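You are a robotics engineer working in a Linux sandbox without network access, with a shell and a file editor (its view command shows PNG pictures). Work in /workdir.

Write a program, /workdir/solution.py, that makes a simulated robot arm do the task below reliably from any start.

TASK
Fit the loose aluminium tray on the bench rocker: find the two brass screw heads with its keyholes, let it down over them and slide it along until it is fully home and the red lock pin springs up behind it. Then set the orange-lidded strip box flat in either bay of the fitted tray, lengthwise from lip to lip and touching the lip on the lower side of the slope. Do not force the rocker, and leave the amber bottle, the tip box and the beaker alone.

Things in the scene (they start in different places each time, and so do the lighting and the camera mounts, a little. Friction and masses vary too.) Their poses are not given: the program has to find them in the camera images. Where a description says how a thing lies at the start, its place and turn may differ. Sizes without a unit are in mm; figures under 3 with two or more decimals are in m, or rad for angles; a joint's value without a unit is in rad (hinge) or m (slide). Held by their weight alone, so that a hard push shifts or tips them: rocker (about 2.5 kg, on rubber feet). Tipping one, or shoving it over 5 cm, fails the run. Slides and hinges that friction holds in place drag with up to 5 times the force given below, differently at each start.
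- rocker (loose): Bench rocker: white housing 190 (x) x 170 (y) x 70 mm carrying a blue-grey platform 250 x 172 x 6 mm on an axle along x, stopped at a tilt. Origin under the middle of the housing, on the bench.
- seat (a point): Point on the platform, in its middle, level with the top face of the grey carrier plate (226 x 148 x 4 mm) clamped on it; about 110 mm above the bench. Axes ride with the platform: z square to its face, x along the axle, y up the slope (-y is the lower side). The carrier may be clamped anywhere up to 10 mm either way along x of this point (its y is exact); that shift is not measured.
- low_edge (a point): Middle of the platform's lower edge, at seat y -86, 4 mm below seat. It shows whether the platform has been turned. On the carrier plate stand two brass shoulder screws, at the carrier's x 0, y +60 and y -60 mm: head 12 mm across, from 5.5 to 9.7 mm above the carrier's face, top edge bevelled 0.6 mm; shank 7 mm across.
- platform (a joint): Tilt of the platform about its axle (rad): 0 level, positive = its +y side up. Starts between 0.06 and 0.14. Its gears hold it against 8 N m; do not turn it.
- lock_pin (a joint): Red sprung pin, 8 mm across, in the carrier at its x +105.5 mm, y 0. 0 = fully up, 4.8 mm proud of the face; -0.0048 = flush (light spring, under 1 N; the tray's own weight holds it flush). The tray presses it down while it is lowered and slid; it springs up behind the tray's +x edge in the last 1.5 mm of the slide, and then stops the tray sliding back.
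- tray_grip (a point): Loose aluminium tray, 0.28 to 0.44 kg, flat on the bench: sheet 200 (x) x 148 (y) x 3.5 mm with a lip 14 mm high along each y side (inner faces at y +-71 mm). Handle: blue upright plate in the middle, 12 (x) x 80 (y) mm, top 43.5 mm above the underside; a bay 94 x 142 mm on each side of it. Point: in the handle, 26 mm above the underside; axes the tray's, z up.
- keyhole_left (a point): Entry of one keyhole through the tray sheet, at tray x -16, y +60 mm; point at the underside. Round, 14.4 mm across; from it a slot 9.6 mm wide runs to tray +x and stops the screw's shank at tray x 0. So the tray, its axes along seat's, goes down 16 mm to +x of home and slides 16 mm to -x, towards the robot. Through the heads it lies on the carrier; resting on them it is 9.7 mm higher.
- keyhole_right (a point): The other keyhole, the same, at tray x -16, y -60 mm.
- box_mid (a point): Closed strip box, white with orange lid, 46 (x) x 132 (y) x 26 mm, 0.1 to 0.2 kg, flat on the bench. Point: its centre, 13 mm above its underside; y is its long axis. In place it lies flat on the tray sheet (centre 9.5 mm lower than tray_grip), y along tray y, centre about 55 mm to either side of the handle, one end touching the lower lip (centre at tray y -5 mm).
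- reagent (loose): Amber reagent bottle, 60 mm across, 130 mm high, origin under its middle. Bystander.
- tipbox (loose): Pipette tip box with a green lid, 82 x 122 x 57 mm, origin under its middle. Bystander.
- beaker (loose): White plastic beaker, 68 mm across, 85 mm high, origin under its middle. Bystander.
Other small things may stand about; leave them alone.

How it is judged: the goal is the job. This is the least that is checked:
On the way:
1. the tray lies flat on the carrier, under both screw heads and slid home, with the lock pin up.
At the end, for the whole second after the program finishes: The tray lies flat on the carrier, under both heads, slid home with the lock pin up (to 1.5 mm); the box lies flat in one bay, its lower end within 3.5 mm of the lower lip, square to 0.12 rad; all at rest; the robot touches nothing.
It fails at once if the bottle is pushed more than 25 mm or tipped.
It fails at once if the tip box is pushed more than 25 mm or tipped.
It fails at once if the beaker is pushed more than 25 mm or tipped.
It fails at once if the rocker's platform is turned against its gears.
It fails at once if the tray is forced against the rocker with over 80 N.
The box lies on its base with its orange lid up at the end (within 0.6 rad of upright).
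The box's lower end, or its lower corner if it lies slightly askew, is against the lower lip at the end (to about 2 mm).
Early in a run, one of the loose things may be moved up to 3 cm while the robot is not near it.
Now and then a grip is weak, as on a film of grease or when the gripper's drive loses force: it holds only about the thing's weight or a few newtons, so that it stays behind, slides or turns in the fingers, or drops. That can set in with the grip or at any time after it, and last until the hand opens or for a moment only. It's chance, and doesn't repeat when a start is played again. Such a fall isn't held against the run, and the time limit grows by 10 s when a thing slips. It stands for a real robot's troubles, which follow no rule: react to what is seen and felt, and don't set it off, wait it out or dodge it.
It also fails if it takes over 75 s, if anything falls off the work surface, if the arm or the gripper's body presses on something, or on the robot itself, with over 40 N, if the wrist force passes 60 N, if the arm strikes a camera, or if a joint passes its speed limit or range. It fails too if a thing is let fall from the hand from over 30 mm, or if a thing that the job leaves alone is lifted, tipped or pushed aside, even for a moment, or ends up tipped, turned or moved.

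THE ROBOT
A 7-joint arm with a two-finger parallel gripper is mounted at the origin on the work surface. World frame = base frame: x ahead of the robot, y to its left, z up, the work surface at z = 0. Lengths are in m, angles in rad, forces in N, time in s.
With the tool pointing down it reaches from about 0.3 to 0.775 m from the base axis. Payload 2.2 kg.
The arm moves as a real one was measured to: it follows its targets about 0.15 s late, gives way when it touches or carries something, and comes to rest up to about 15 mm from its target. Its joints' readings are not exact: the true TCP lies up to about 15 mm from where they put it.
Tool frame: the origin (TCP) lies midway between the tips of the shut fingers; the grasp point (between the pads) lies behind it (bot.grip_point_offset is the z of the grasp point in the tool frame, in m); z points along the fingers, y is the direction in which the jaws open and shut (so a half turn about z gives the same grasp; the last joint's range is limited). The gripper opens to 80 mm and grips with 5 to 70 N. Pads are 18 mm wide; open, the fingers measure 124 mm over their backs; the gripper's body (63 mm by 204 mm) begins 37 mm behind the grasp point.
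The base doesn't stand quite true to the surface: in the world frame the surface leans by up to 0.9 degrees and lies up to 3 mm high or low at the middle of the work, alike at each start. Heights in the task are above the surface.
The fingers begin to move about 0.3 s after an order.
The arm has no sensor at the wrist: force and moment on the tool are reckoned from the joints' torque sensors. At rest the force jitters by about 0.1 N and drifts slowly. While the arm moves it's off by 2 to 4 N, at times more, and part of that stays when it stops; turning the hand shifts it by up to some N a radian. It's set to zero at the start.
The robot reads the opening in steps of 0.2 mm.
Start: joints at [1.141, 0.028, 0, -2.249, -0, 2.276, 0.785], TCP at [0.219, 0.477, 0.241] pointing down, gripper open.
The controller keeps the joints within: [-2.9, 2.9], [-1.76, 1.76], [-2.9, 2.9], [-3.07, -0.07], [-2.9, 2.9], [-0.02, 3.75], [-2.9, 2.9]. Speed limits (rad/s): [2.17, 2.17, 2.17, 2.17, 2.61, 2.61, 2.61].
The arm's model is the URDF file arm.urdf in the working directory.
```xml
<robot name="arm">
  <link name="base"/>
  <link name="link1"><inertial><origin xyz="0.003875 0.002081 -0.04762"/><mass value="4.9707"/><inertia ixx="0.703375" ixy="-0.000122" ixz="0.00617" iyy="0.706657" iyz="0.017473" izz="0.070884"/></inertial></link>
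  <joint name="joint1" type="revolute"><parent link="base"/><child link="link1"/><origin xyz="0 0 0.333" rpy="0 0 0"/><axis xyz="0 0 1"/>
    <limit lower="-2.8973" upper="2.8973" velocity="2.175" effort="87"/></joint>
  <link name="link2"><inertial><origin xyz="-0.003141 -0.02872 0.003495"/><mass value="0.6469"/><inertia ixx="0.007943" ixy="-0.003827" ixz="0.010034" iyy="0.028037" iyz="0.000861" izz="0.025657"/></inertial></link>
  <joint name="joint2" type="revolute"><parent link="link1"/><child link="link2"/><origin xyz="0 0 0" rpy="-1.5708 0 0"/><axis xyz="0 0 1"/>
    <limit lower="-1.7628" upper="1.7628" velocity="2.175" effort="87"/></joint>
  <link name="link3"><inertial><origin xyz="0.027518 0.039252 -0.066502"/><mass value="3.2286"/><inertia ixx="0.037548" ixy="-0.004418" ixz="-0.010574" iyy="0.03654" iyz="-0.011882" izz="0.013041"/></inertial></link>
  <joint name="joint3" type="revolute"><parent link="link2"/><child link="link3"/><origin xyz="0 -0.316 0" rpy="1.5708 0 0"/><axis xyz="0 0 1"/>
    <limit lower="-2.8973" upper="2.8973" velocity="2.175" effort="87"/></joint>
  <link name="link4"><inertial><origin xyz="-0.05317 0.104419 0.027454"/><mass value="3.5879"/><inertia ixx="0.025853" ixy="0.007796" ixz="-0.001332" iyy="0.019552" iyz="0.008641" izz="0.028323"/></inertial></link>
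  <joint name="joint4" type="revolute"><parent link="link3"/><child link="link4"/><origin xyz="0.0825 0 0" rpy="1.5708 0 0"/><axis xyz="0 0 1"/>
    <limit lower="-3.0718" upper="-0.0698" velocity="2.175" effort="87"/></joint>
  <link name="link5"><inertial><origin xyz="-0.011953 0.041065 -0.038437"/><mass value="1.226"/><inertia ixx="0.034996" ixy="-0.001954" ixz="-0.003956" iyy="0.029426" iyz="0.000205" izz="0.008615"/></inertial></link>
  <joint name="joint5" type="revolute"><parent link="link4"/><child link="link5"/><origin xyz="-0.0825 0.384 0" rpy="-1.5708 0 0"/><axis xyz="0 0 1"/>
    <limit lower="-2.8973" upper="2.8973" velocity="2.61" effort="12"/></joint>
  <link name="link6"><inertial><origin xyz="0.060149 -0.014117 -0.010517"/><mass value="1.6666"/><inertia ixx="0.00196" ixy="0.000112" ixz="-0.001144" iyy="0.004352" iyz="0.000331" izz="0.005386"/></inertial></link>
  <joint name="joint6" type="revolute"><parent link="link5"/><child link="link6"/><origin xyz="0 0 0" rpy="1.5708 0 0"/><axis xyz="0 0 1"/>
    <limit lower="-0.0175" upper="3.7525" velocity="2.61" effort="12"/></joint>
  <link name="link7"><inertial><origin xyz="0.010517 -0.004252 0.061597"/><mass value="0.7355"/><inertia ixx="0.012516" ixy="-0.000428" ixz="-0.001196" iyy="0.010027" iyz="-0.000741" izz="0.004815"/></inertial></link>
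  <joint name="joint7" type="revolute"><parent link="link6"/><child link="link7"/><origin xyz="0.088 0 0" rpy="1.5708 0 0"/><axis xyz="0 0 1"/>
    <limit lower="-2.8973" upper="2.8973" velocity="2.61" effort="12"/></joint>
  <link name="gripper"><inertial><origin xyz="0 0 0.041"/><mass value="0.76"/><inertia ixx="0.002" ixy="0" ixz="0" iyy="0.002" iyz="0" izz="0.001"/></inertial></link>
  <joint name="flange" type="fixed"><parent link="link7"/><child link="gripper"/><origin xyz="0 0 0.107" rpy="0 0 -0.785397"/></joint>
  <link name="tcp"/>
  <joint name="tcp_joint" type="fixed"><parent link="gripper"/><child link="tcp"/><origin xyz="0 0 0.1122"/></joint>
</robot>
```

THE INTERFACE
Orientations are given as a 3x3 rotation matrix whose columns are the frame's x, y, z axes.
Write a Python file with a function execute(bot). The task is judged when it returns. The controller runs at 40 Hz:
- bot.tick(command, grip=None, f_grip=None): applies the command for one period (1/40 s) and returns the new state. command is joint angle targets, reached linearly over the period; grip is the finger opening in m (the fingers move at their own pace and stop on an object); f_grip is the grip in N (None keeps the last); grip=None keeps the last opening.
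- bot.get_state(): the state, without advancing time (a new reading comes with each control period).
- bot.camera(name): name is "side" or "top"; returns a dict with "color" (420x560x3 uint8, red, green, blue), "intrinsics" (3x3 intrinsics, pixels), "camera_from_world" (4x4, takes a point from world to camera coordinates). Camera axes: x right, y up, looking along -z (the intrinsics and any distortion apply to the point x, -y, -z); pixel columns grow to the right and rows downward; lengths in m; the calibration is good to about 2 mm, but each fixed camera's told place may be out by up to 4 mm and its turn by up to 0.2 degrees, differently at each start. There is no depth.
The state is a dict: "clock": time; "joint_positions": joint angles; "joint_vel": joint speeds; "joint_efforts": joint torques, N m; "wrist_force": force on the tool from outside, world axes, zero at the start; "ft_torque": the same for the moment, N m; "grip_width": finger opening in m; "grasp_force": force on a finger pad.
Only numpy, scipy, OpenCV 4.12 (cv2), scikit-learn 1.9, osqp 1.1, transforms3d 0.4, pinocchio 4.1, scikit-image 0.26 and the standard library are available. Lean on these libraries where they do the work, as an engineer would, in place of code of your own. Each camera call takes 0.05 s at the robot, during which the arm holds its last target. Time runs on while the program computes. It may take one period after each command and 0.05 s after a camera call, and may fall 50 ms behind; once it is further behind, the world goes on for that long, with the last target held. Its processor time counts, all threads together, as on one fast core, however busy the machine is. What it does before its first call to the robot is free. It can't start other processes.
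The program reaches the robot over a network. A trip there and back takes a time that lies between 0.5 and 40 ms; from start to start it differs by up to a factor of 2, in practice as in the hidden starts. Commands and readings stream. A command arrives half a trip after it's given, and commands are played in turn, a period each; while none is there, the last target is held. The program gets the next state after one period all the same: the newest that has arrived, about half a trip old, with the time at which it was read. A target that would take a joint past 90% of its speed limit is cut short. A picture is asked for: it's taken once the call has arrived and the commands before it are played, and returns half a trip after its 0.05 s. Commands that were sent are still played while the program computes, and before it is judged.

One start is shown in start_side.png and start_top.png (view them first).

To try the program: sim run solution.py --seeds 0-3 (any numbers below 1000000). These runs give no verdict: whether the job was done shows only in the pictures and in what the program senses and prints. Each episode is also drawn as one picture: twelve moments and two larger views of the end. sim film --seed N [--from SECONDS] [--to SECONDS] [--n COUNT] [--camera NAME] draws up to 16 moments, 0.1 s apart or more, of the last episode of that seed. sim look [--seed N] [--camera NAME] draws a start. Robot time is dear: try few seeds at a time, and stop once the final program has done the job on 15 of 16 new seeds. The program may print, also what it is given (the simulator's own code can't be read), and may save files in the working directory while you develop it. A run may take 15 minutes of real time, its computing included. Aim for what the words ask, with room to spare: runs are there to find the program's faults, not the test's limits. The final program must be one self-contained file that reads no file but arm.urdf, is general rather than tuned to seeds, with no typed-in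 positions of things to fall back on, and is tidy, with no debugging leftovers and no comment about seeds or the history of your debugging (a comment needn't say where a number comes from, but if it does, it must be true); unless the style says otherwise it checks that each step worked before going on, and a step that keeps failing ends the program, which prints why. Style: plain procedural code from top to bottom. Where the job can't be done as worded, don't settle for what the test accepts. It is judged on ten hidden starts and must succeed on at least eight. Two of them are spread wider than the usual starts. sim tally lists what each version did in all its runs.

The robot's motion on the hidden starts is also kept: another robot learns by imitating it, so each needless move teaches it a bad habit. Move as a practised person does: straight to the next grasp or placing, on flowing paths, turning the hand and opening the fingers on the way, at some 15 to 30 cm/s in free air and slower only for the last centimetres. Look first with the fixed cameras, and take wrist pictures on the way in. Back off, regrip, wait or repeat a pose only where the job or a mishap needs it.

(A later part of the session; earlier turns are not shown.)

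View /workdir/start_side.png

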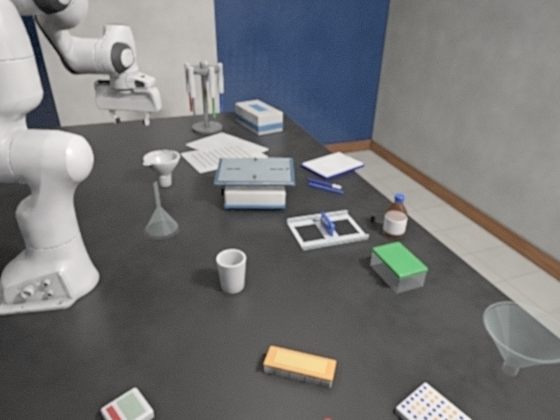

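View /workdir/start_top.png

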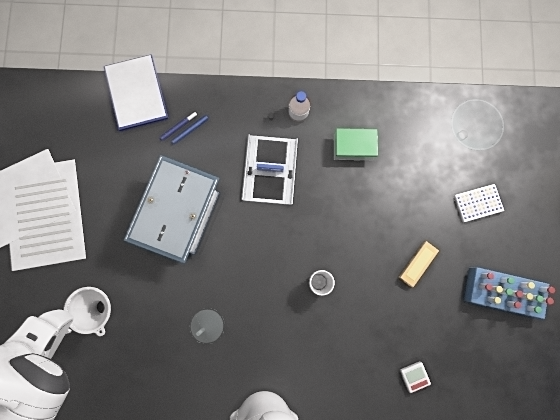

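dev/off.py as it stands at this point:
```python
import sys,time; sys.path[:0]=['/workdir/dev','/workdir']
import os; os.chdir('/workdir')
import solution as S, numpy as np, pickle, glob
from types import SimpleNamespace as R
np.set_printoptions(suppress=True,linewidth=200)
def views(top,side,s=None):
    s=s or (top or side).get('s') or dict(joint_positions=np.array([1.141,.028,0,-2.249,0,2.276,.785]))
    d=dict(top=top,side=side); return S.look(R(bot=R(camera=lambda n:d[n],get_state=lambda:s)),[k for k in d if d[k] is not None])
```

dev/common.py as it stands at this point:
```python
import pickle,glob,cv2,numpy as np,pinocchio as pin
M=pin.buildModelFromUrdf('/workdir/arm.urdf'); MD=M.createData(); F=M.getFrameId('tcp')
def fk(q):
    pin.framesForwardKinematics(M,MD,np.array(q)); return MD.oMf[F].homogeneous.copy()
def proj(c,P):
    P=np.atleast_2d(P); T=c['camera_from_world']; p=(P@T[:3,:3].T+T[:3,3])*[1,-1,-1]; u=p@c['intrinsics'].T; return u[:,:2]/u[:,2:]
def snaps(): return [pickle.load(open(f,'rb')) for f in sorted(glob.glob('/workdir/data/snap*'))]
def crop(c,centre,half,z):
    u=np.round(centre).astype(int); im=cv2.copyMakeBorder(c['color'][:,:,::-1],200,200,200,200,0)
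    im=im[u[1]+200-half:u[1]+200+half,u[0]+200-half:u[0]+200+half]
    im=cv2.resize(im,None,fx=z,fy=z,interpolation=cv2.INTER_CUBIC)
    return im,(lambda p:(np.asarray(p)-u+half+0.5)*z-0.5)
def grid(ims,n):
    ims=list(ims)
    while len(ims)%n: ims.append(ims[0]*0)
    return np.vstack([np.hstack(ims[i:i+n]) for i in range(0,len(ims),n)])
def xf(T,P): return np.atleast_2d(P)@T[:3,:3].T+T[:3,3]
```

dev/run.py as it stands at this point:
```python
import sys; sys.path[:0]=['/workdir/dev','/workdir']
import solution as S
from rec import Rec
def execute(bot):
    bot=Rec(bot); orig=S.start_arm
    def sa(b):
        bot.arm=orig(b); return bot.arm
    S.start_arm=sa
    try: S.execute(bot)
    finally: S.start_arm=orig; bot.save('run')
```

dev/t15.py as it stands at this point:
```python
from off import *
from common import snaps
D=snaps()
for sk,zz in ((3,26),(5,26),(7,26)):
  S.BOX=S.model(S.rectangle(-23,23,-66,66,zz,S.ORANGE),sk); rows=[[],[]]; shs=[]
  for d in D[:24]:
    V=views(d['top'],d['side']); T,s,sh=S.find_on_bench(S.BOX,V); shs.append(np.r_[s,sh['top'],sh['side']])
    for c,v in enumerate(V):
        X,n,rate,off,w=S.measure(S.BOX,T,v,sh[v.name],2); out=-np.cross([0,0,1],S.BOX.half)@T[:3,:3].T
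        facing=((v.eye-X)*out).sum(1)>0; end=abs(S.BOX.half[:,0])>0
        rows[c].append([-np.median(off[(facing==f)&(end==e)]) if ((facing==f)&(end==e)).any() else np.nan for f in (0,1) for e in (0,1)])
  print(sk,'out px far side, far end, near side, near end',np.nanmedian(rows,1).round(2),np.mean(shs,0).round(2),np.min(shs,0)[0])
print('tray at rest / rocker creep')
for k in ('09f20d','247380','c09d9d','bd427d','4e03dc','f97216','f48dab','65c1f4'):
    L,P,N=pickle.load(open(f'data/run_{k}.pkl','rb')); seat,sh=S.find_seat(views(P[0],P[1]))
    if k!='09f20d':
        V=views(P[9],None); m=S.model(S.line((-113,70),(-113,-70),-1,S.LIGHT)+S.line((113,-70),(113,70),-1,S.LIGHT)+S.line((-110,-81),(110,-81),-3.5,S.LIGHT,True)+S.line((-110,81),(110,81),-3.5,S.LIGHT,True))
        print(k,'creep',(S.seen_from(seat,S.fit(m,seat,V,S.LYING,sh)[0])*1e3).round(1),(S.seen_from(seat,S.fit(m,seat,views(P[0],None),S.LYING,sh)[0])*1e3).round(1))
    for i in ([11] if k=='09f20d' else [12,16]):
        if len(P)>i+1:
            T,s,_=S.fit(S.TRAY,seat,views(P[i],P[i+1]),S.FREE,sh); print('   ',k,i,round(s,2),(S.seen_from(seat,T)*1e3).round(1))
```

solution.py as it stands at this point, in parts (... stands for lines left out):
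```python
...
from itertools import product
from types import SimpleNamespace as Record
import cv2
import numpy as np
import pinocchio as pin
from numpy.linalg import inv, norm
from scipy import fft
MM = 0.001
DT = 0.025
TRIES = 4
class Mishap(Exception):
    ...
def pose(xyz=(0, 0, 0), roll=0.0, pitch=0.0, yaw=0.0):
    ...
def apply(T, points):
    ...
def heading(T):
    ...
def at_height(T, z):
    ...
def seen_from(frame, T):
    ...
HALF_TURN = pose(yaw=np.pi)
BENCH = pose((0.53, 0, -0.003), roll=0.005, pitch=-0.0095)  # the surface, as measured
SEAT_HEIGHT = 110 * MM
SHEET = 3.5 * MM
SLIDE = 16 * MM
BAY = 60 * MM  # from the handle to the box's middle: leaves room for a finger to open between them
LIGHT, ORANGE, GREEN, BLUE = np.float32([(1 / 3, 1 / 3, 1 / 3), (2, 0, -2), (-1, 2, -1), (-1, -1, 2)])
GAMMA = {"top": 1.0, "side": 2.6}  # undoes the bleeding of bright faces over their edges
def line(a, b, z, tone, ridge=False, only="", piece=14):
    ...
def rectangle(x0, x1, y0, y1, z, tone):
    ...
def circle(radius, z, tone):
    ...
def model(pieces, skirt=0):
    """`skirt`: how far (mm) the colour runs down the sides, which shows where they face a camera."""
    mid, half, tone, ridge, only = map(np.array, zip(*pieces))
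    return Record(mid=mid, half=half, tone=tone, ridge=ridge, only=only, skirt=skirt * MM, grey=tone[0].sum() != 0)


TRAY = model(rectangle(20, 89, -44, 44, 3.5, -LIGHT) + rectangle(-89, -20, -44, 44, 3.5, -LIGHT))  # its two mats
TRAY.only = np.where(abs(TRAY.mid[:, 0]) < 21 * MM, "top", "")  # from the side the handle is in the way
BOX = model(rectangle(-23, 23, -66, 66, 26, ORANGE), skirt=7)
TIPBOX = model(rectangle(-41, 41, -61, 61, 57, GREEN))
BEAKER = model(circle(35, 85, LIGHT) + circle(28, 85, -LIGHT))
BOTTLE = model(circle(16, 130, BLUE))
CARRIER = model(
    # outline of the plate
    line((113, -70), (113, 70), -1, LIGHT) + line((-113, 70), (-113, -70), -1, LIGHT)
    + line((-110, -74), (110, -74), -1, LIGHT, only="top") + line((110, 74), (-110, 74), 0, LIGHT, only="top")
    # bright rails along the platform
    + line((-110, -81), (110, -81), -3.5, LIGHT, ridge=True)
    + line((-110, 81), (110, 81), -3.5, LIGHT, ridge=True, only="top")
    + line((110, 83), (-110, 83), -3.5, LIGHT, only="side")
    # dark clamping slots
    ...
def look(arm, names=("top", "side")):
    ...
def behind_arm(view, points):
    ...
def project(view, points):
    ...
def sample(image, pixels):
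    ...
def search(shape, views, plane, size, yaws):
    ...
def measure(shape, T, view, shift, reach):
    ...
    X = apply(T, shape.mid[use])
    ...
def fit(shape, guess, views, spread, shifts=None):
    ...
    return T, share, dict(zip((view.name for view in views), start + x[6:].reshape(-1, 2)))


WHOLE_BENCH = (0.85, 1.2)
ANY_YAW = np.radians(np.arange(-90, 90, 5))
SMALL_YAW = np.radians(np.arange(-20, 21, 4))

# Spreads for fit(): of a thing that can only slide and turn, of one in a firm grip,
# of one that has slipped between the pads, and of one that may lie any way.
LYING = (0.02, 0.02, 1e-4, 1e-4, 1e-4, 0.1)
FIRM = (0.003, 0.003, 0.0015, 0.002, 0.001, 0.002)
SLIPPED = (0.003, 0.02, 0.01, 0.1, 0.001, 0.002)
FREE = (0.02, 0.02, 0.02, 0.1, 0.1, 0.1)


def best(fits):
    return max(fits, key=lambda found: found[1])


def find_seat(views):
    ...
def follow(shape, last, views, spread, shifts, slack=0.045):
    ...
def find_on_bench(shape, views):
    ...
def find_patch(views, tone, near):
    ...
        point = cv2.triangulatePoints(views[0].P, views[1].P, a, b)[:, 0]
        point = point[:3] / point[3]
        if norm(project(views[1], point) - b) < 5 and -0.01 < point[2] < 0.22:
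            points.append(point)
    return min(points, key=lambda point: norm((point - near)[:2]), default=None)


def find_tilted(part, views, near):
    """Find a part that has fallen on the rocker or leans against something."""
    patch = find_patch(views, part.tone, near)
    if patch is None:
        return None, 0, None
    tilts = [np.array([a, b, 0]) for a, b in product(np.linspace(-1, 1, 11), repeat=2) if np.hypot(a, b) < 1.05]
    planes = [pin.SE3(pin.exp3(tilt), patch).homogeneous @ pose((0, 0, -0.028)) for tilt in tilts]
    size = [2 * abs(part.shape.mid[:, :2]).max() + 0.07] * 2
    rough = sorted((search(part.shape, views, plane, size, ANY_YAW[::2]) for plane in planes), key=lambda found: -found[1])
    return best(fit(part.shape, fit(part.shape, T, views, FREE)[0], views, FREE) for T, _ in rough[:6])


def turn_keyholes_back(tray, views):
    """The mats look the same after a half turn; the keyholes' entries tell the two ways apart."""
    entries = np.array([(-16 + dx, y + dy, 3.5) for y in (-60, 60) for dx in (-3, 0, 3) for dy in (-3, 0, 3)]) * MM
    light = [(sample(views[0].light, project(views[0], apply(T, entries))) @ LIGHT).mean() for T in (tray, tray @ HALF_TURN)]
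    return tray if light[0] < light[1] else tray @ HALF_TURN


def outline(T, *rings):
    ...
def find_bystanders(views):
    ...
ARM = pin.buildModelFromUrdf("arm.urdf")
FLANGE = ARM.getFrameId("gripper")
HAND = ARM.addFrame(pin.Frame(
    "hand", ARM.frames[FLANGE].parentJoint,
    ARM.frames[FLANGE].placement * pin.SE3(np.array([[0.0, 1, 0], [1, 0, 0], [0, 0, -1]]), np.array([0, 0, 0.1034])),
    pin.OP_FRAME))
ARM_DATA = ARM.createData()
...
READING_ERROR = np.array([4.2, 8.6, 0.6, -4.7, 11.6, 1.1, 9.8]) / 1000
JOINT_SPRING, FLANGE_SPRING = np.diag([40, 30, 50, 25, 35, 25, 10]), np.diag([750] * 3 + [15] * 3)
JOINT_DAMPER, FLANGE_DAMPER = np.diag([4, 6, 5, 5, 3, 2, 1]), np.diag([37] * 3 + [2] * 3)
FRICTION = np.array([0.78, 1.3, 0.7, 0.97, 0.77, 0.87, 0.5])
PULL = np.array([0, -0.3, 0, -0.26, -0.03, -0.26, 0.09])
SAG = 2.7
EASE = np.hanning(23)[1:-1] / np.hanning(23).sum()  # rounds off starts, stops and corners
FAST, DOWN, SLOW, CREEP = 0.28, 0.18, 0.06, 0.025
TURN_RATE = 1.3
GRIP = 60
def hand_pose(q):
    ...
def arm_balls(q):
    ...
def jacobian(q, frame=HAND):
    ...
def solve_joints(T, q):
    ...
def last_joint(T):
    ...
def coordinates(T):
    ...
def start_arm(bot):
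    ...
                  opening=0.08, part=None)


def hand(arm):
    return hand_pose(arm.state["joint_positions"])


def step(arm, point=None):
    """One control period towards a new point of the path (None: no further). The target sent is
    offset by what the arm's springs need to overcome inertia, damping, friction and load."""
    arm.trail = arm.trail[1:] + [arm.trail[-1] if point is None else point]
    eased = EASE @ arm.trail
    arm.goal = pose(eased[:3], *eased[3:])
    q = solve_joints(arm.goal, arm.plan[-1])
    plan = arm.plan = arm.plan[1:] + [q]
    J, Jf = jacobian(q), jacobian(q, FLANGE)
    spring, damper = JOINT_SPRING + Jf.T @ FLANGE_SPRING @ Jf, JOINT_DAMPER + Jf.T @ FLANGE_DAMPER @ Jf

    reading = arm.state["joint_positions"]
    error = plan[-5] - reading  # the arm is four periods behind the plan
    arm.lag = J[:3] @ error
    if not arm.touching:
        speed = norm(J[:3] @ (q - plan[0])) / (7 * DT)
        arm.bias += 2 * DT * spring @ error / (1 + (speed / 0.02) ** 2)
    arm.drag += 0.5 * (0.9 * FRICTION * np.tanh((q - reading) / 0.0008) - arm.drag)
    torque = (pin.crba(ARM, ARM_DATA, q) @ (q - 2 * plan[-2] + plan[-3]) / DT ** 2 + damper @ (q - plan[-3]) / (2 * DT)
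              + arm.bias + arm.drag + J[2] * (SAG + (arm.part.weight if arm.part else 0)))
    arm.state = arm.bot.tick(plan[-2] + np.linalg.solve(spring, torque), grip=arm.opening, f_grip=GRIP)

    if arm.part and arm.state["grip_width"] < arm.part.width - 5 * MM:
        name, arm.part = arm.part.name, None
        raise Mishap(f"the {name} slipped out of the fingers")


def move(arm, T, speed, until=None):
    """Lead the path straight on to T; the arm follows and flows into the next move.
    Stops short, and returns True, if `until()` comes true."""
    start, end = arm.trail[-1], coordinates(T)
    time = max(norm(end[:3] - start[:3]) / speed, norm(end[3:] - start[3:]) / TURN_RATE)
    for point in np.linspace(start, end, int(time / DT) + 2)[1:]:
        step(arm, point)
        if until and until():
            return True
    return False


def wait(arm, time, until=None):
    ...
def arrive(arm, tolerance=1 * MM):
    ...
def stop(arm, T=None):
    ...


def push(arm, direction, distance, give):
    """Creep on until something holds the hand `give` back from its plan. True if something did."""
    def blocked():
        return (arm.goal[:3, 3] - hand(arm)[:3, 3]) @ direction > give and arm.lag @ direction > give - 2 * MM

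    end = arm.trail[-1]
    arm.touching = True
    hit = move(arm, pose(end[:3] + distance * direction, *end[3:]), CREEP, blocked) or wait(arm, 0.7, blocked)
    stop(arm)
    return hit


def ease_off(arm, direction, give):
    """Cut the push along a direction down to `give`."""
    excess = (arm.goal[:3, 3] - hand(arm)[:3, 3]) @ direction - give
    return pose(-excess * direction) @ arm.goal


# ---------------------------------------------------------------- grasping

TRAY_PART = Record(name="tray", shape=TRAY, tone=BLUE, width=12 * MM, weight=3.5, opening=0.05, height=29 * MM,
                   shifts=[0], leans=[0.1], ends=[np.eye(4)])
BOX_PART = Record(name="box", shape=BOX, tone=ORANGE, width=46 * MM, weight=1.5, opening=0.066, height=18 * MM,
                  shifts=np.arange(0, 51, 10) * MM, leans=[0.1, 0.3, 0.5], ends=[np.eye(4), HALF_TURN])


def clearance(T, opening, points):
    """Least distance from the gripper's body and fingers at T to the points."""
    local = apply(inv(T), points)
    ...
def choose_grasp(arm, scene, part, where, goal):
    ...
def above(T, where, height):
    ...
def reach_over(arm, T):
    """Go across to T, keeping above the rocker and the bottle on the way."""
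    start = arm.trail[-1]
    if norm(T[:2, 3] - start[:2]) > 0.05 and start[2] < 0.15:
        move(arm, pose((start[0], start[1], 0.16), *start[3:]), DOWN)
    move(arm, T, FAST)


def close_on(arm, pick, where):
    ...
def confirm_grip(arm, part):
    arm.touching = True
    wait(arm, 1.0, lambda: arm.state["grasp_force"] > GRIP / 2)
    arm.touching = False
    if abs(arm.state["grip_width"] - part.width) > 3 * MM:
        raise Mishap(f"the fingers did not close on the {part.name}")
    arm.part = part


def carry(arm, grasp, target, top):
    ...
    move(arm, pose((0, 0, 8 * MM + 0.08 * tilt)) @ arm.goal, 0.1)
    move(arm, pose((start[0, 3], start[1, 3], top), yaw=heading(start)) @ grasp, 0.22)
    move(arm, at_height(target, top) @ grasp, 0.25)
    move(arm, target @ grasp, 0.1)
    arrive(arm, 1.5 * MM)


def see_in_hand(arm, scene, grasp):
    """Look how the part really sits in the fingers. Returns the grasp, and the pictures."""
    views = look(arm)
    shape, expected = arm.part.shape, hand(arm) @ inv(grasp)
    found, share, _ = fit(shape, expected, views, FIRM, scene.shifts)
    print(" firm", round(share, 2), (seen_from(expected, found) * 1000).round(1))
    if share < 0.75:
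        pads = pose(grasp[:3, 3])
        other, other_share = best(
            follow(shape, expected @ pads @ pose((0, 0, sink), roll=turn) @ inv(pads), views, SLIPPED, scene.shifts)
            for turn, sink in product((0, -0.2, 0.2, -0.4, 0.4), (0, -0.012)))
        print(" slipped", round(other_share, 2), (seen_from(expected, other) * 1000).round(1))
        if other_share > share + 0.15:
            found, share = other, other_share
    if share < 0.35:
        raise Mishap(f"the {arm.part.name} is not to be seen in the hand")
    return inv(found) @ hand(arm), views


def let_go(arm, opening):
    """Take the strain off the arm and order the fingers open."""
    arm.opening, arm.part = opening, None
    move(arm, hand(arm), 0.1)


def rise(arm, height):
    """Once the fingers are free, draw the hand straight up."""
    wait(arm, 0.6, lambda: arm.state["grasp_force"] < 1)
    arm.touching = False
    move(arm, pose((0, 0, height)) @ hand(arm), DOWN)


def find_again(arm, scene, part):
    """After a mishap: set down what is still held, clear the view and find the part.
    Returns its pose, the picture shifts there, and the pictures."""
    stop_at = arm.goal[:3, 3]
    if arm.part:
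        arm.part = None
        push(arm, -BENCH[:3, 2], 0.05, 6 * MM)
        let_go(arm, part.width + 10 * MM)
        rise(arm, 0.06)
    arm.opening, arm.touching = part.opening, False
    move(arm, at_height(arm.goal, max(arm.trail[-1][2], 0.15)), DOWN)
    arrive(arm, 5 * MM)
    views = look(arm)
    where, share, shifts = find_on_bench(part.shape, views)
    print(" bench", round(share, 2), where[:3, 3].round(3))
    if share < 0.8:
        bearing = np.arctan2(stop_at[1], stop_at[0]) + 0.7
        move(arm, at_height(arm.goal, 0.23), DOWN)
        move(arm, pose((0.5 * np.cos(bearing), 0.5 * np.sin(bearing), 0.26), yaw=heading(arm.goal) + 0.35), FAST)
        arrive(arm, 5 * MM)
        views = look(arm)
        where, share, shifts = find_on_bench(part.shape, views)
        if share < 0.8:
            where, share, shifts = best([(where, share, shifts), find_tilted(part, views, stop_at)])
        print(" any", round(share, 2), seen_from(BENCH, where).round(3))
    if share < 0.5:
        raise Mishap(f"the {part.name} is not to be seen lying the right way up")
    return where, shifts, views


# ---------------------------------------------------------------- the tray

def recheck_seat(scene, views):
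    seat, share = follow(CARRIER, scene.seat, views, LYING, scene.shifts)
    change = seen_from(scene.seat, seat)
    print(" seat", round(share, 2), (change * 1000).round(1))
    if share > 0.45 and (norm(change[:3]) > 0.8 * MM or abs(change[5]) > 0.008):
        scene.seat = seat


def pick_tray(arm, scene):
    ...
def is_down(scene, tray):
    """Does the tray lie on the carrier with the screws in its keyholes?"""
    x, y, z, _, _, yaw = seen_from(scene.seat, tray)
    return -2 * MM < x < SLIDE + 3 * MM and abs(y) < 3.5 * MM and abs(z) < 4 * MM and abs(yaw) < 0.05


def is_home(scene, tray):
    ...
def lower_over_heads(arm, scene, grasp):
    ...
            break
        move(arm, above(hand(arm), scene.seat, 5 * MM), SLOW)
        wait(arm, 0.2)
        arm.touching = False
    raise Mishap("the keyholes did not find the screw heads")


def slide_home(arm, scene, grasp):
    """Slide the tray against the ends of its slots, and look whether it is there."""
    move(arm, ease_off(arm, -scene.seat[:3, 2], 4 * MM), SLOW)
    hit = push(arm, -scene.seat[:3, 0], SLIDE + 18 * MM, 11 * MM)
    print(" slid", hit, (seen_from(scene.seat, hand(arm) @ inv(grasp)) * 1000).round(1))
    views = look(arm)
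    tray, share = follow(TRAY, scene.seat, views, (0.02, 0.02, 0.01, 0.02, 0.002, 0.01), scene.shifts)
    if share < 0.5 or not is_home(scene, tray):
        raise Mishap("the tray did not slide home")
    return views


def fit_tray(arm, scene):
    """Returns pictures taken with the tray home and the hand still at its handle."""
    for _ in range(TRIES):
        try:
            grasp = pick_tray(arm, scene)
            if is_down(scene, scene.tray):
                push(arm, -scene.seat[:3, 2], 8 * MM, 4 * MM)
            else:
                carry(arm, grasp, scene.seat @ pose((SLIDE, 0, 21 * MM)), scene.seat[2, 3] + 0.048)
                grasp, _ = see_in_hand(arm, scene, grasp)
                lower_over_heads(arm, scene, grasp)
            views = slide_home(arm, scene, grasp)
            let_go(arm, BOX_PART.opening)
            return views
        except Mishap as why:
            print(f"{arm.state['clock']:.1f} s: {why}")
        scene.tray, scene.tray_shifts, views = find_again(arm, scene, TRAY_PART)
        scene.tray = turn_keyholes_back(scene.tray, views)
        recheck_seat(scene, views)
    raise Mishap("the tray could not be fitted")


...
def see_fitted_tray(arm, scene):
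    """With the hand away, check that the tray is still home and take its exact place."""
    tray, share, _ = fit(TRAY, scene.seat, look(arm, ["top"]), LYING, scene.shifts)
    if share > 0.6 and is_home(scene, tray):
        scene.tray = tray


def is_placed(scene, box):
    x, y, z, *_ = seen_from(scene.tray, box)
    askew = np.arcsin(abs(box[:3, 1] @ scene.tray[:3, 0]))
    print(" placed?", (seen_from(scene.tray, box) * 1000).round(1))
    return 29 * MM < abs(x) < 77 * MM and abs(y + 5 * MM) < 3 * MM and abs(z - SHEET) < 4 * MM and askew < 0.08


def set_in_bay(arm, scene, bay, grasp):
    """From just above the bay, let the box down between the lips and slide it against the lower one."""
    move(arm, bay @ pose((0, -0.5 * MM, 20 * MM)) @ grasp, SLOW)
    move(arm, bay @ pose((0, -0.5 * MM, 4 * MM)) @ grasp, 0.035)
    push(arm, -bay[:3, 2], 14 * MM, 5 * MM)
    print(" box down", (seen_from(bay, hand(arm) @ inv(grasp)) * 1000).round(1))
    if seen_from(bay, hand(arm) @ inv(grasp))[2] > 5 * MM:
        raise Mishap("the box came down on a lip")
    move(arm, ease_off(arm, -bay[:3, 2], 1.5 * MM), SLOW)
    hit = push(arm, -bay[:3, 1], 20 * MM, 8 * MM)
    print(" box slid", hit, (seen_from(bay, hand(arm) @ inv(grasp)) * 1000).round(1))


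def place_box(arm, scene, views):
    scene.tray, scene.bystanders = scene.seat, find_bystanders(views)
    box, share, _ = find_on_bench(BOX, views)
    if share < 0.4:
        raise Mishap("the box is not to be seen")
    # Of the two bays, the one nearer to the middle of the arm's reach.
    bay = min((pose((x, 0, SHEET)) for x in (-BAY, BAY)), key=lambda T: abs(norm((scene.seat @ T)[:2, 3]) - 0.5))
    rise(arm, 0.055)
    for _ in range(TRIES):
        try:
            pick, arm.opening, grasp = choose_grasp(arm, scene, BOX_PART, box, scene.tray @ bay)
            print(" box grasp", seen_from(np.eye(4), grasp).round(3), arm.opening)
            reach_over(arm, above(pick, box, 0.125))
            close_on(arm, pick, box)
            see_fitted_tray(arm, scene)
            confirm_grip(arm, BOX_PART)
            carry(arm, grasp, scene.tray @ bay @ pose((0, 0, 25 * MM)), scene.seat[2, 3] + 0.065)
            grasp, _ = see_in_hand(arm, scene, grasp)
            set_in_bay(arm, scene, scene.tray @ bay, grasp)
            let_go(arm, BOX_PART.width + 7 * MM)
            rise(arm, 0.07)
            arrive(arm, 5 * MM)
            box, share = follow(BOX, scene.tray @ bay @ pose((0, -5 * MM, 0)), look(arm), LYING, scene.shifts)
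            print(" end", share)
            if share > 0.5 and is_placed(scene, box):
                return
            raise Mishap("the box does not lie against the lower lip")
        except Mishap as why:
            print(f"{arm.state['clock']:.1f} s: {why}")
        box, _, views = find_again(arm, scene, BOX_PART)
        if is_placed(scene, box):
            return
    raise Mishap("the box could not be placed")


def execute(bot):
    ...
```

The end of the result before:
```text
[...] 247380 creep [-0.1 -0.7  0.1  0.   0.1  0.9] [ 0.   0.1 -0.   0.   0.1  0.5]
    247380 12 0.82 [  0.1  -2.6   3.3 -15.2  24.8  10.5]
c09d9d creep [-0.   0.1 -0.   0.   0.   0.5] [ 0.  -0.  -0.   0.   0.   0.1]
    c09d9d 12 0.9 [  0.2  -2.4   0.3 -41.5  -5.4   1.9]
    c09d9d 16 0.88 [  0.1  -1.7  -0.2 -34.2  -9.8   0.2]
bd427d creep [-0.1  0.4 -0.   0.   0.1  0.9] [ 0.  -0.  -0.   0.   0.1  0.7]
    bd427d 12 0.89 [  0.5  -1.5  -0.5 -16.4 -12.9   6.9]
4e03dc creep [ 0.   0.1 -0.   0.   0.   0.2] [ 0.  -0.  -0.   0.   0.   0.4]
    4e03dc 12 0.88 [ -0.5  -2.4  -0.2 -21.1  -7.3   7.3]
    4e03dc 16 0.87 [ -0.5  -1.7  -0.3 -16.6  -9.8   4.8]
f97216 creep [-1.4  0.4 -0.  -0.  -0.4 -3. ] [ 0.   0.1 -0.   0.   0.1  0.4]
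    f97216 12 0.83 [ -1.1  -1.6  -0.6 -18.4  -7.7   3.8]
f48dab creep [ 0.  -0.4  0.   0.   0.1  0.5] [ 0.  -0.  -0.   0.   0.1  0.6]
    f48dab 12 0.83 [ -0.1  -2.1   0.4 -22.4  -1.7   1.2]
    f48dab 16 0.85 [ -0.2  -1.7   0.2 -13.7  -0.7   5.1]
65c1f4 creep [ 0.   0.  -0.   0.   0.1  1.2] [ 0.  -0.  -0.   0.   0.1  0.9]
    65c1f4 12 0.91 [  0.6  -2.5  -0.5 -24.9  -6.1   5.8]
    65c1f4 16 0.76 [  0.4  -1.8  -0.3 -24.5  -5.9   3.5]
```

```bash
cd /workdir; python - <<'E'
s=open('solution.py').read()
def rep(a,b,n=1):
    global s
    assert s.count(a)==n,(s.count(a),a); s=s.replace(a,b)
def between(a,b,new):
    global s
    i=s.index(a); j=s.index(b,i); s=s[:i]+new+s[j:]
rep('''    + line((-110, -81), (110, -81), -3.5, LIGHT, ridge=True)
    + line((-110, 81), (110, 81), -3.5, LIGHT, ridge=True, only="top")
    + line((110, 83), (-110, 83), -3.5, LIGHT, only="side")
''','''    + line((-110, -81), (110, -81), -4, LIGHT, ridge=True)
    + line((-110, 81), (110, 81), -4, LIGHT, ridge=True, only="top")
    + line((110, 85.5), (-110, 85.5), -4, LIGHT, only="side")
''')
rep("# bright rails along the platform","# bright rails along the platform, and its far edge")
rep('''# Spreads for fit(): of a thing that can only slide and turn, of one in a firm grip,
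# of one that has slipped between the pads, and of one that may lie any way.''','''# Spreads for fit(): of a thing that can only slide and turn, of one in the hand,
# of one that lies about flat, and of one that may lie any way.''')
between("FIRM = ","FREE = ",'''HELD = (0.003, 0.004, 0.002, 0.002, 0.001, 0.002)
FLAT = (0.02, 0.02, 0.003, 0.01, 0.01, 0.1)
''')
rep("FREE = (0.02, 0.02, 0.02, 0.1, 0.1, 0.1)","FREE = (0.02, 0.02, 0.02, 0.05, 0.05, 0.1)")
between("def find_tilted(","def turn_keyholes_back",'''def find_on_rocker(part, scene, views):
    rough, _ = search(part.shape, views, scene.seat @ pose((0, 0, SHEET)), (0.45, 0.4), ANY_YAW)
    return fit(part.shape, rough, views, part.resting, scene.shifts)


def find_tilted(part, scene, views, near):
    """Find a part that has fallen on or against something, by trying all tilts about its patch of colour."""
    patch, fits = find_patch(views, part.tone, near), []
    if patch is not None:
        tilts = [np.array([a, b, 0]) for a, b in product(np.linspace(-1, 1, 11), repeat=2) if np.hypot(a, b) < 1.05]
        planes = [pin.SE3(pin.exp3(tilt), patch).homogeneous @ pose((0, 0, -0.028)) for tilt in tilts]
        size = [2 * abs(part.shape.mid[:, :2]).max() + 0.07] * 2
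        rough = [search(part.shape, views, plane, size, ANY_YAW[::2]) for plane in planes]
        fits = [fit(part.shape, T, views, FREE, scene.shifts) for T, _ in sorted(rough, key=lambda r: -r[1])[:6]]
    return [found for found in fits if apply(inv(BENCH) @ found[0], part.shape.mid * [1, 1, 0])[:, 2].min() > -6 * MM]


''')
rep('''        raise Mishap(f"the {name} slipped out of the fingers")
''','''        raise Mishap(f"the {name} slipped out of the fingers")
    if norm(arm.state["wrist_force"]) > BUMP and not arm.touching:
        arm.touching, arm.plan = True, [arm.state["joint_positions"]] * len(plan)
        stop(arm, hand(arm))
        raise Mishap("the hand met something unexpected")
''')
rep("GRIP = 60\n","GRIP = 60\nBUMP = 18\n")
between("def see_in_hand(","def let_go(",'''def see_in_hand(arm, scene, grasp):
    """Look how the part really sits in the fingers, and return that grasp."""
    views = look(arm)
    shape, expected = arm.part.shape, hand(arm) @ inv(grasp)
    found, share, _ = fit(shape, expected, views, HELD, scene.shifts)
    print(" firm", round(share, 2), (seen_from(expected, found) * 1000).round(1))
    if share < 0.75:  # it may have slid or turned between the pads
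        pads = pose(grasp[:3, 3])
        guesses = [expected @ pads @ pose((0, along, sink), roll=turn) @ inv(pads)
                   for turn, along, sink in product((0, -0.15, 0.15, -0.3, 0.3), (0, -0.015, 0.015), (0, -0.012))]
        slipped, other_share, _ = best(fit(shape, guess, views, arm.part.slipping, scene.shifts) for guess in guesses)
        print(" slipped", round(other_share, 2), (seen_from(expected, slipped) * 1000).round(1))
        if other_share > share + 0.15:
            found, share = slipped, other_share
    if share < 0.5:
        raise Mishap(f"the {arm.part.name} is not to be seen in the hand")
    return inv(found) @ hand(arm)


''')
rep('''                   shifts=[0], leans=[0.1], ends=[np.eye(4)])''','''                   shifts=[0], leans=[0.1], ends=[np.eye(4)], resting=FREE, slipping=(*HELD[:3], 0.05, *HELD[4:]))''')
rep('''leans=[0.1, 0.3, 0.5], ends=[np.eye(4), HALF_TURN])''','''leans=[0.1, 0.3, 0.5], ends=[np.eye(4), HALF_TURN],
                  resting=FLAT, slipping=HELD)''')
rep("grasp, _ = see_in_hand","grasp = see_in_hand",2)
between('''        where, share, shifts = find_on_bench(part.shape, views)
        if share < 0.8:''',"    return where, shifts, views",'''        where, share, shifts = best([find_on_bench(part.shape, views), find_on_rocker(part, scene, views)])
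        print(" flat", round(share, 2), seen_from(BENCH, where).round(3))
        if share < 0.85:
            where, share, shifts = best([(where, share + 0.1, shifts)] + find_tilted(part, scene, views, stop_at))
            print(" any", round(share, 2), seen_from(BENCH, where).round(3))
    if share < 0.7:
        raise Mishap(f"the {part.name} is not to be seen lying the right way up")
''')
rep('''    return -2 * MM < x < SLIDE + 3 * MM and abs(y) < 3.5 * MM and abs(z) < 4 * MM and abs(yaw) < 0.05''','''    return -6 * MM < x < SLIDE + 4 * MM and abs(y) < 5 * MM and abs(z) < 4.5 * MM and abs(yaw) < 0.06''')
between("def slide_home(","def fit_tray(",'''def slide_home(arm, scene, grasp):
    """Slide the tray against the ends of its slots, gently at first. Returns pictures that show it home."""
    for press, give in ((2.5 * MM, 7.5 * MM), (4 * MM, 10 * MM), (6 * MM, 13 * MM)):
        move(arm, ease_off(arm, -scene.seat[:3, 2], press), SLOW)
        left = seen_from(scene.seat, arm.goal @ inv(grasp))[0]
        hit = push(arm, -scene.seat[:3, 0], max(left, -5 * MM) + give, give + min(left, 3 * MM).clip(0))
        print(" slid", hit, (seen_from(scene.seat, hand(arm) @ inv(grasp)) * 1000).round(1))
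        views = look(arm)
        tray, share = follow(TRAY, scene.seat, views, FLAT, scene.shifts)
        if share > 0.5 and is_home(scene, tray):
            return views
        if not is_down(scene, tray):
            break
    raise Mishap("the tray did not slide home")


''')
rep('''        recheck_seat(scene, views)
    raise''','''        recheck_seat(scene, views)
        if is_home(scene, scene.tray):
            return views
    raise''')
rep('''"""Returns pictures taken with the tray home and the hand still at its handle."""''','''"""Returns pictures taken with the tray home."""''')
between("def is_placed(","def set_in_bay",'''def is_placed(scene, box):
    """The tray has 1.3 mm of play on the screws, and goes down the slope with the box."""
    x, y, z, *_ = seen_from(scene.seat, box)
    askew = np.arcsin(abs(box[:3, 1] @ scene.seat[:3, 0]))
    print(" placed?", (seen_from(scene.seat, box) * 1000).round(1))
    return 29 * MM < abs(x) < 77 * MM and -10 * MM < y < -3.5 * MM and abs(z - SHEET) < 4 * MM and askew < 0.08


''')
rep('''    move(arm, ease_off(arm, -bay[:3, 2], 1.5 * MM), SLOW)
    hit = push(arm, -bay[:3, 1], 20 * MM, 8 * MM)''','''    move(arm, ease_off(arm, -bay[:3, 2], 0.5 * MM), SLOW)
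    hit = push(arm, -bay[:3, 1], 16 * MM, 5.5 * MM)''')
open('solution.py','w').write(s)
E
cd dev; python t15.py | tail -19 | grep -v creep; cat > t16.py <<'E'
from off import *
from common import snaps
t=np.sort([S.seen_from(S.BENCH@S.pose(yaw=S.heading(T)),T)[3] for T in (S.find_seat(views(d['top'],d['side']))[0] for d in snaps())]); print(t.round(3),t.mean())
for k in ('247380','c09d9d','bd427d','4e03dc','f97216','f48dab','65c1f4'):
    L,P,N=pickle.load(open(f'data/run_{k}.pkl','rb')); seat,sh=S.find_seat(views(P[0],P[1])); sc=R(seat=seat,shifts=sh)
    V=views(P[10],P[11]); E=S.hand_pose(P[11]['s']['joint_positions'])@S.inv(S.pose((0,0,.018),-.1) if k!='bd427d' else S.pose((0,.05,.018),-.3))
    T,s,_=S.fit(S.BOX,E,V,S.HELD,sh); print(k,round(s,2),(S.seen_from(E,T)*1e3).round(1),end=' | ')
    T,s=S.follow(S.BOX,seat@S.pose((-.06,-.005,.0035)),views(P[12],P[13]),S.LYING,sh); print(round(s,2),(S.seen_from(seat,T)*1e3).round(1))
    if len(P)>17:
        V=views(P[16],P[17])
        for T,s,_ in [S.find_on_rocker(S.BOX_PART,sc,V)]+S.find_tilted(S.BOX_PART,sc,V,seat[:3,3])[:2]: print('     ',round(s,2),(S.seen_from(seat,T)*1e3).round(1))
E
python t16.py
```

```text
    09f20d 11 1.0 [ -1.4   1.    0.4 -12.3  -0.1  -1.3]
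    247380 12 0.82 [  0.1  -2.6   3.1 -13.3  22.6  10.4]
    c09d9d 12 0.9 [  0.2  -2.6   0.5 -32.9  -4.8   2.9]
    c09d9d 16 0.88 [  0.1  -1.8   0.  -26.2  -8.9   0.9]
    bd427d 12 0.89 [  0.4  -1.5  -0.3  -8.9 -12.1   6.9]
    4e03dc 12 0.88 [ -0.6  -2.5   0.  -13.   -6.1   8.1]
    4e03dc 16 0.87 [-0.6 -1.8 -0.1 -9.4 -9.1  5.3]
    f97216 12 0.8 [ -1.2  -1.6  -0.5 -11.2  -7.5   3.8]
    f48dab 12 0.82 [ -0.2  -2.3   0.3 -19.3  -0.3   3.5]
    f48dab 16 0.85 [ -0.2  -1.8   0.2 -10.1  -0.5   5.4]
    65c1f4 12 0.89 [  0.6  -2.6  -0.3 -15.3  -5.3   6.1]
    65c1f4 16 0.76 [  0.4  -1.9  -0.1 -15.4  -5.1   3.9]
[0.062 0.062 0.067 0.068 0.069 0.072 0.072 0.076 0.079 0.084 0.087 0.09  0.093 0.096 0.097 0.1   0.102 0.103 0.107 0.108 0.111 0.113 0.113 0.115 0.115 0.118 0.118 0.119 0.119 0.121 0.124 0.126 0.126
 0.129 0.129 0.135 0.139 0.14  0.141 0.142] 0.10473181658745039
247380 0.95 [ 0.1  4.   1.  -0.1 -0.  -0. ] | 1.0 [-55.6  -5.3   3.5  -0.4  -6.3 -57.2]
c09d9d 1.0 [-0.1  2.1  0.4 -0.  -0.  -0.2] | 1.0 [-57.7  -6.4   3.6   0.    0.1   1.5]
      1.0 [-58.4  -7.4   5.8   0.2   0.1   1.3]
      1.0 [-59.   -7.2   6.1  12.1  28.4   2.2]
      1.0 [ -56.2   -6.9    6.3   18.3 -102.4   -1.1]
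bd427d 1.0 [-2.9 -2.5 -2.7  0.1 -0.  -0.3] | 1.0 [-58.6  -7.1   3.8   0.1   1.8  12.5]
4e03dc 1.0 [-1.6 -0.6  1.2 -0.1 -0.  -0. ] | 1.0 [-59.3  -5.9   3.6   0.1   1.5  15.9]
      1.0 [-59.6  -8.    5.9  -1.5   0.7   5.6]
      1.0 [-60.4  -8.    7.   13.5  39.2  11. ]
      1.0 [-63.6  -7.9   5.7   3.4 190.5   4.4]
f97216 0.92 [-0.7 -1.7  2.5 -0.2  0.   0. ] | 1.0 [-59.8  -7.5   3.8   0.1   1.3   9.1]
f48dab 0.92 [ 1.   2.1  1.2 -0.1  0.  -0. ] | 1.0 [-58.5  -7.    3.7   0.2   2.   17. ]
      1.0 [-58.   -7.6   3.4  -3.2  -1.9   1.5]
      1.0 [ -55.    -7.6    3.3   -1.7 -133.8    2. ]
      0.96 [ -52.    -7.7    3.6   -1.2 -262.9    0.9]
65c1f4 1.0 [ 0.6 -3.9  2.3 -0.1  0.  -0. ] | 1.0 [-58.6  -6.8   3.7  -0.2  -2.2 -19.3]
      1.0 [-59.8  -7.8   4.   -2.9   0.6   4.1]
      0.98 [-61.1  -7.5   4.9   9.2  56.9   3. ]
      1.0 [ -56.4   -8.8    4.1  -45.8 -138.3   10. ]
```

```bash
cd /workdir; python - <<'E'
s=open('solution.py').read()
def rep(a,b,n=1):
    global s
    assert s.count(a)==n,(s.count(a),a); s=s.replace(a,b)
rep('''def rise(arm, height):
    """Once the fingers are free, draw the hand straight up."""''','''def rise(arm, z):
    """Once the fingers are free, draw the hand straight up to the height z."""''')
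rep("move(arm, pose((0, 0, height)) @ hand(arm), DOWN)","move(arm, at_height(arm.goal, max(z, arm.trail[-1][2])), DOWN)")
rep("move(arm, at_height(arm.goal, max(z, arm.trail[-1][2])), DOWN)","move(arm, at_height(path_end(arm), max(z, path_end(arm)[2, 3])), DOWN)")
rep('''def step(arm, point=None):''','''def path_end(arm):
    return pose(arm.trail[-1][:3], *arm.trail[-1][3:])


def step(arm, point=None):''')
rep('''    end = arm.trail[-1]
    arm.touching = True
    hit = move(arm, pose(end[:3] + distance * direction, *end[3:]), CREEP, blocked)''','''    arm.touching = True
    hit = move(arm, pose(distance * direction) @ path_end(arm), CREEP, blocked)''')
rep('''    start = arm.trail[-1]
    if norm(T[:2, 3] - start[:2]) > 0.05 and start[2] < 0.15:
        move(arm, pose((start[0], start[1], 0.16), *start[3:]), DOWN)
''','''    if norm((T - path_end(arm))[:2, 3]) > 0.08:
        rise(arm, 0.18)
''')
rep('''        let_go(arm, part.width + 10 * MM)
        rise(arm, 0.06)
    arm.opening, arm.touching = part.opening, False
    move(arm, at_height(arm.goal, max(arm.trail[-1][2], 0.15)), DOWN)
''','''        let_go(arm, part.width + 7 * MM)
    else:
        arm.opening = max(arm.opening, part.width + 7 * MM)
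    rise(arm, min(stop_at[2] + 0.07, 0.22) if stop_at[2] > 0.08 else 0.15)
''')
rep("move(arm, at_height(arm.goal, 0.23), DOWN)","rise(arm, 0.22)")
rep("    rise(arm, 0.055)\n","    rise(arm, scene.seat[2, 3] + 0.085)\n")
rep("            rise(arm, 0.07)\n","            rise(arm, scene.seat[2, 3] + 0.095)\n")
open('solution.py','w').write(s)
E
sim run dev/run.py --seeds 3,5,11-16 | grep -v drawn
```

```text
seed 3: stopped at 10.23 s: the program stopped with an error, or used up its computing time (10.23 s, 0.11 s of it while the program computed)
  peaks (forces smoothed over 0.04 s; joint_speed as a share of its limit): {'wrist_N': 5.62, 'joint_speed': 0.31}
  printed:
    Traceback (most recent call last):
      File "/workdir/dev/run.py", line 9, in execute
        try: S.execute(bot)
             ~~~~~~~~~^^^^^
      File "/workdir/solution.py", line 808, in execute
        views = fit_tray(arm, scene)
      File "/workdir/solution.py", line 720, in fit_tray
        views = slide_home(arm, scene, grasp)
      File "/workdir/solution.py", line 698, in slide_home
        hit = push(arm, -scene.seat[:3, 0], max(left, -5 * MM) + give, give + min(left, 3 * MM).clip(0))
                                                                              ^^^^^^^^^^^^^^^^^^^^^^
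    AttributeError: 'float' object has no attribute 'clip'
     tray 1.0 [-0.   0.1 -0.   0.   0.   5. ]
     seat 0.92 [ 0.1 -0.  -0.  -0.  -0.  -0.4]
     firm 0.95 [ 1.8 -0.9  0.1 -0.6  0.  -0. ]
     down [15.9 -0.4 -0.1  1.4 -0.5 -1.3] [-1.2 -0.7  7. ]
    log data/run_09f20d.pkl
seed 5: stopped at 10.18 s: the program stopped with an error, or used up its computing time (10.18 s, 0.17 s of it while the program computed)
  peaks (forces smoothed over 0.04 s; joint_speed as a share of its limit): {'wrist_N': 5.31, 'joint_speed': 0.35}
  printed:
    Traceback (most recent call last):
      File "/workdir/dev/run.py", line 9, in execute
        try: S.execute(bot)
             ~~~~~~~~~^^^^^
      File "/workdir/solution.py", line 808, in execute
        views = fit_tray(arm, scene)
      File "/workdir/solution.py", line 720, in fit_tray
        views = slide_home(arm, scene, grasp)
      File "/workdir/solution.py", line 698, in slide_home
        hit = push(arm, -scene.seat[:3, 0], max(left, -5 * MM) + give, give + min(left, 3 * MM).clip(0))
                                                                              ^^^^^^^^^^^^^^^^^^^^^^
    AttributeError: 'float' object has no attribute 'clip'
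     tray 0.96 [ 10.  -21.1  -0.    0.    0.    2.2]
     seat 0.98 [-0.  -0.  -0.  -0.  -0.  -0.4]
     firm 0.97 [-0.  -4.6  0.2 -0.8 -0.  -0.2]
     down [16.1 -0.3 -0.2  0.6 -0.   0.7] [-2.  -1.7  5.9]
    log data/run_c09d9d.pkl
seed 11: stopped at 9.51 s: the program stopped with an error, or used up its computing time (9.51 s, 0.13 s of it while the program computed)
  peaks (forces smoothed over 0.04 s; joint_speed as a share of its limit): {'wrist_N': 4.7, 'joint_speed': 0.32}
  printed:
    Traceback (most recent call last):
      File "/workdir/dev/run.py", line 9, in execute
        try: S.execute(bot)
             ~~~~~~~~~^^^^^
      File "/workdir/solution.py", line 808, in execute
        views = fit_tray(arm, scene)
      File "/workdir/solution.py", line 720, in fit_tray
        views = slide_home(arm, scene, grasp)
      File "/workdir/solution.py", line 698, in slide_home
        hit = push(arm, -scene.seat[:3, 0], max(left, -5 * MM) + give, give + min(left, 3 * MM).clip(0))
                                                                              ^^^^^^^^^^^^^^^^^^^^^^
    AttributeError: 'float' object has no attribute 'clip'
     tray 1.0 [  3.2 -21.6   0.1   0.   -0.    0.3]
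     seat 1.0 [-0.   0.1 -0.   0.   0.   0.5]
     firm 1.0 [-3.  -5.7  1.6  0.1  0.2 -0.4]
     down [16.3 -0.3  1.5  0.8 -1.3  1.2] [-1.3 -1.2  6.9]
    log data/run_57c138.pkl
seed 12: stopped at 9.07 s: the program stopped with an error, or used up its computing time (9.07 s, 0.12 s of it while the program computed)
  peaks (forces smoothed over 0.04 s; joint_speed as a share of its limit): {'wrist_N': 4.2, 'joint_speed': 0.36}
  printed:
    Traceback (most recent call last):
      File "/workdir/dev/run.py", line 9, in execute
        try: S.execute(bot)
             ~~~~~~~~~^^^^^
      File "/workdir/solution.py", line 808, in execute
        views = fit_tray(arm, scene)
      File "/workdir/solution.py", line 720, in fit_tray
        views = slide_home(arm, scene, grasp)
      File "/workdir/solution.py", line 698, in slide_home
        hit = push(arm, -scene.seat[:3, 0], max(left, -5 * MM) + give, give + min(left, 3 * MM).clip(0))
                                                                              ^^^^^^^^^^^^^^^^^^^^^^
    AttributeError: 'float' object has no attribute 'clip'
     tray 0.93 [22.1  1.5 -0.2  0.   0.   2.9]
     seat 0.84 [-0.  -0.1 -0.  -0.  -0.1 -0.9]
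     firm 1.0 [-1.3 -6.1  0.9 -0.7  0.  -0.1]
     down [16.3 -0.1  0.5  0.4 -0.8  2.1] [-2.6 -0.4  5.1]
    log data/run_5a2fea.pkl
seed 13: stopped at 8.97 s: the program stopped with an error, or used up its computing time (8.97 s, 0.13 s of it while the program computed)
  peaks (forces smoothed over 0.04 s; joint_speed as a share of its limit): {'wrist_N': 5.33, 'joint_speed': 0.42}
  printed:
    Traceback (most recent call last):
      File "/workdir/dev/run.py", line 9, in execute
        try: S.execute(bot)
             ~~~~~~~~~^^^^^
      File "/workdir/solution.py", line 808, in execute
        views = fit_tray(arm, scene)
      File "/workdir/solution.py", line 720, in fit_tray
        views = slide_home(arm, scene, grasp)
      File "/workdir/solution.py", line 698, in slide_home
        hit = push(arm, -scene.seat[:3, 0], max(left, -5 * MM) + give, give + min(left, 3 * MM).clip(0))
                                                                              ^^^^^^^^^^^^^^^^^^^^^^
    AttributeError: 'float' object has no attribute 'clip'
     tray 0.96 [ 0.  -0.  -0.  -0.   0.  -1.9]
     seat 1.0 [ 0.  -0.   0.  -0.  -0.  -0.2]
     firm 1.0 [-0.4 -3.2  0.2 -0.4  0.1 -0.3]
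     down [16.2 -0.3  0.3  1.  -1.2  1.6] [-1.  -1.2  6.4]
    log data/run_6b7642.pkl
seed 14: stopped at 9.73 s: the program stopped with an error, or used up its computing time (9.73 s, 0.13 s of it while the program computed)
  peaks (forces smoothed over 0.04 s; joint_speed as a share of its limit): {'wrist_N': 5.19, 'joint_speed': 0.32}
  printed:
    Traceback (most recent call last):
      File "/workdir/dev/run.py", line 9, in execute
        try: S.execute(bot)
             ~~~~~~~~~^^^^^
      File "/workdir/solution.py", line 808, in execute
        views = fit_tray(arm, scene)
      File "/workdir/solution.py", line 720, in fit_tray
        views = slide_home(arm, scene, grasp)
      File "/workdir/solution.py", line 698, in slide_home
        hit = push(arm, -scene.seat[:3, 0], max(left, -5 * MM) + give, give + min(left, 3 * MM).clip(0))
                                                                              ^^^^^^^^^^^^^^^^^^^^^^
    AttributeError: 'float' object has no attribute 'clip'
     tray 1.0 [-0.  -0.1  0.   0.   0.   0.9]
     seat 0.92 [-0.  -0.  -0.  -0.  -0.1 -0.4]
     firm 0.94 [-3.  -0.5  0.1 -0.2  0.1 -0.3]
     down [16.  -0.5  0.2 -0.7 -0.7 -0.2] [-2.1 -0.9  6. ]
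    log data/run_a6d625.pkl
seed 15: stopped at 9.14 s: the program stopped with an error, or used up its computing time (9.14 s, 0.16 s of it while the program computed)
  peaks (forces smoothed over 0.04 s; joint_speed as a share of its limit): {'wrist_N': 5.34, 'joint_speed': 0.43}
  printed:
    Traceback (most recent call last):
      File "/workdir/dev/run.py", line 9, in execute
        try: S.execute(bot)
             ~~~~~~~~~^^^^^
      File "/workdir/solution.py", line 808, in execute
        views = fit_tray(arm, scene)
      File "/workdir/solution.py", line 720, in fit_tray
        views = slide_home(arm, scene, grasp)
      File "/workdir/solution.py", line 698, in slide_home
        hit = push(arm, -scene.seat[:3, 0], max(left, -5 * MM) + give, give + min(left, 3 * MM).clip(0))
                                                                              ^^^^^^^^^^^^^^^^^^^^^^
    AttributeError: 'float' object has no attribute 'clip'
     tray 0.79 [-21.5 -15.6  -0.   -0.   -0.   -2.4]
     seat 1.0 [ 0.1  0.  -0.   0.   0.   0.4]
     firm 1.0 [-1.3 -5.2  1.1 -0.4  0.1 -0.4]
     down [16.4 -0.3  0.7  0.7 -1.6  2.1] [-1.7 -0.7  5.9]
    log data/run_e752d8.pkl
seed 16: stopped at 11.32 s: the program stopped with an error, or used up its computing time (11.32 s, 0.32 s of it while the program computed)
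  peaks (forces smoothed over 0.04 s; joint_speed as a share of its limit): {'wrist_N': 4.91, 'joint_speed': 0.32}
  printed:
    Traceback (most recent call last):
      File "/workdir/dev/run.py", line 9, in execute
        try: S.execute(bot)
             ~~~~~~~~~^^^^^
      File "/workdir/solution.py", line 808, in execute
        views = fit_tray(arm, scene)
      File "/workdir/solution.py", line 720, in fit_tray
        views = slide_home(arm, scene, grasp)
      File "/workdir/solution.py", line 698, in slide_home
        hit = push(arm, -scene.seat[:3, 0], max(left, -5 * MM) + give, give + min(left, 3 * MM).clip(0))
                                                                              ^^^^^^^^^^^^^^^^^^^^^^
    AttributeError: 'float' object has no attribute 'clip'
     tray 0.96 [-0.1  0.  -0.   0.1  0.   5.9]
     seat 0.83 [ 0.   0.  -0.  -0.  -0.1 -0.6]
     firm 0.69 [-2.8 -6.3 14.7 -0.3  0.1 -0.6]
     slipped 0.97 [-1.3 19.3  2.6 -8.6  0.2 -0.7]
     down [16.1 -1.2  9.7 -0.7 -0.8 -0.1] [-0.4 -1.8  5.6]
     down [15.1 -2.7  2.  -1.7  0.8  0. ] [-1.6 -1.7  6.5]
    log data/run_68fb96.pkl
8 run
```

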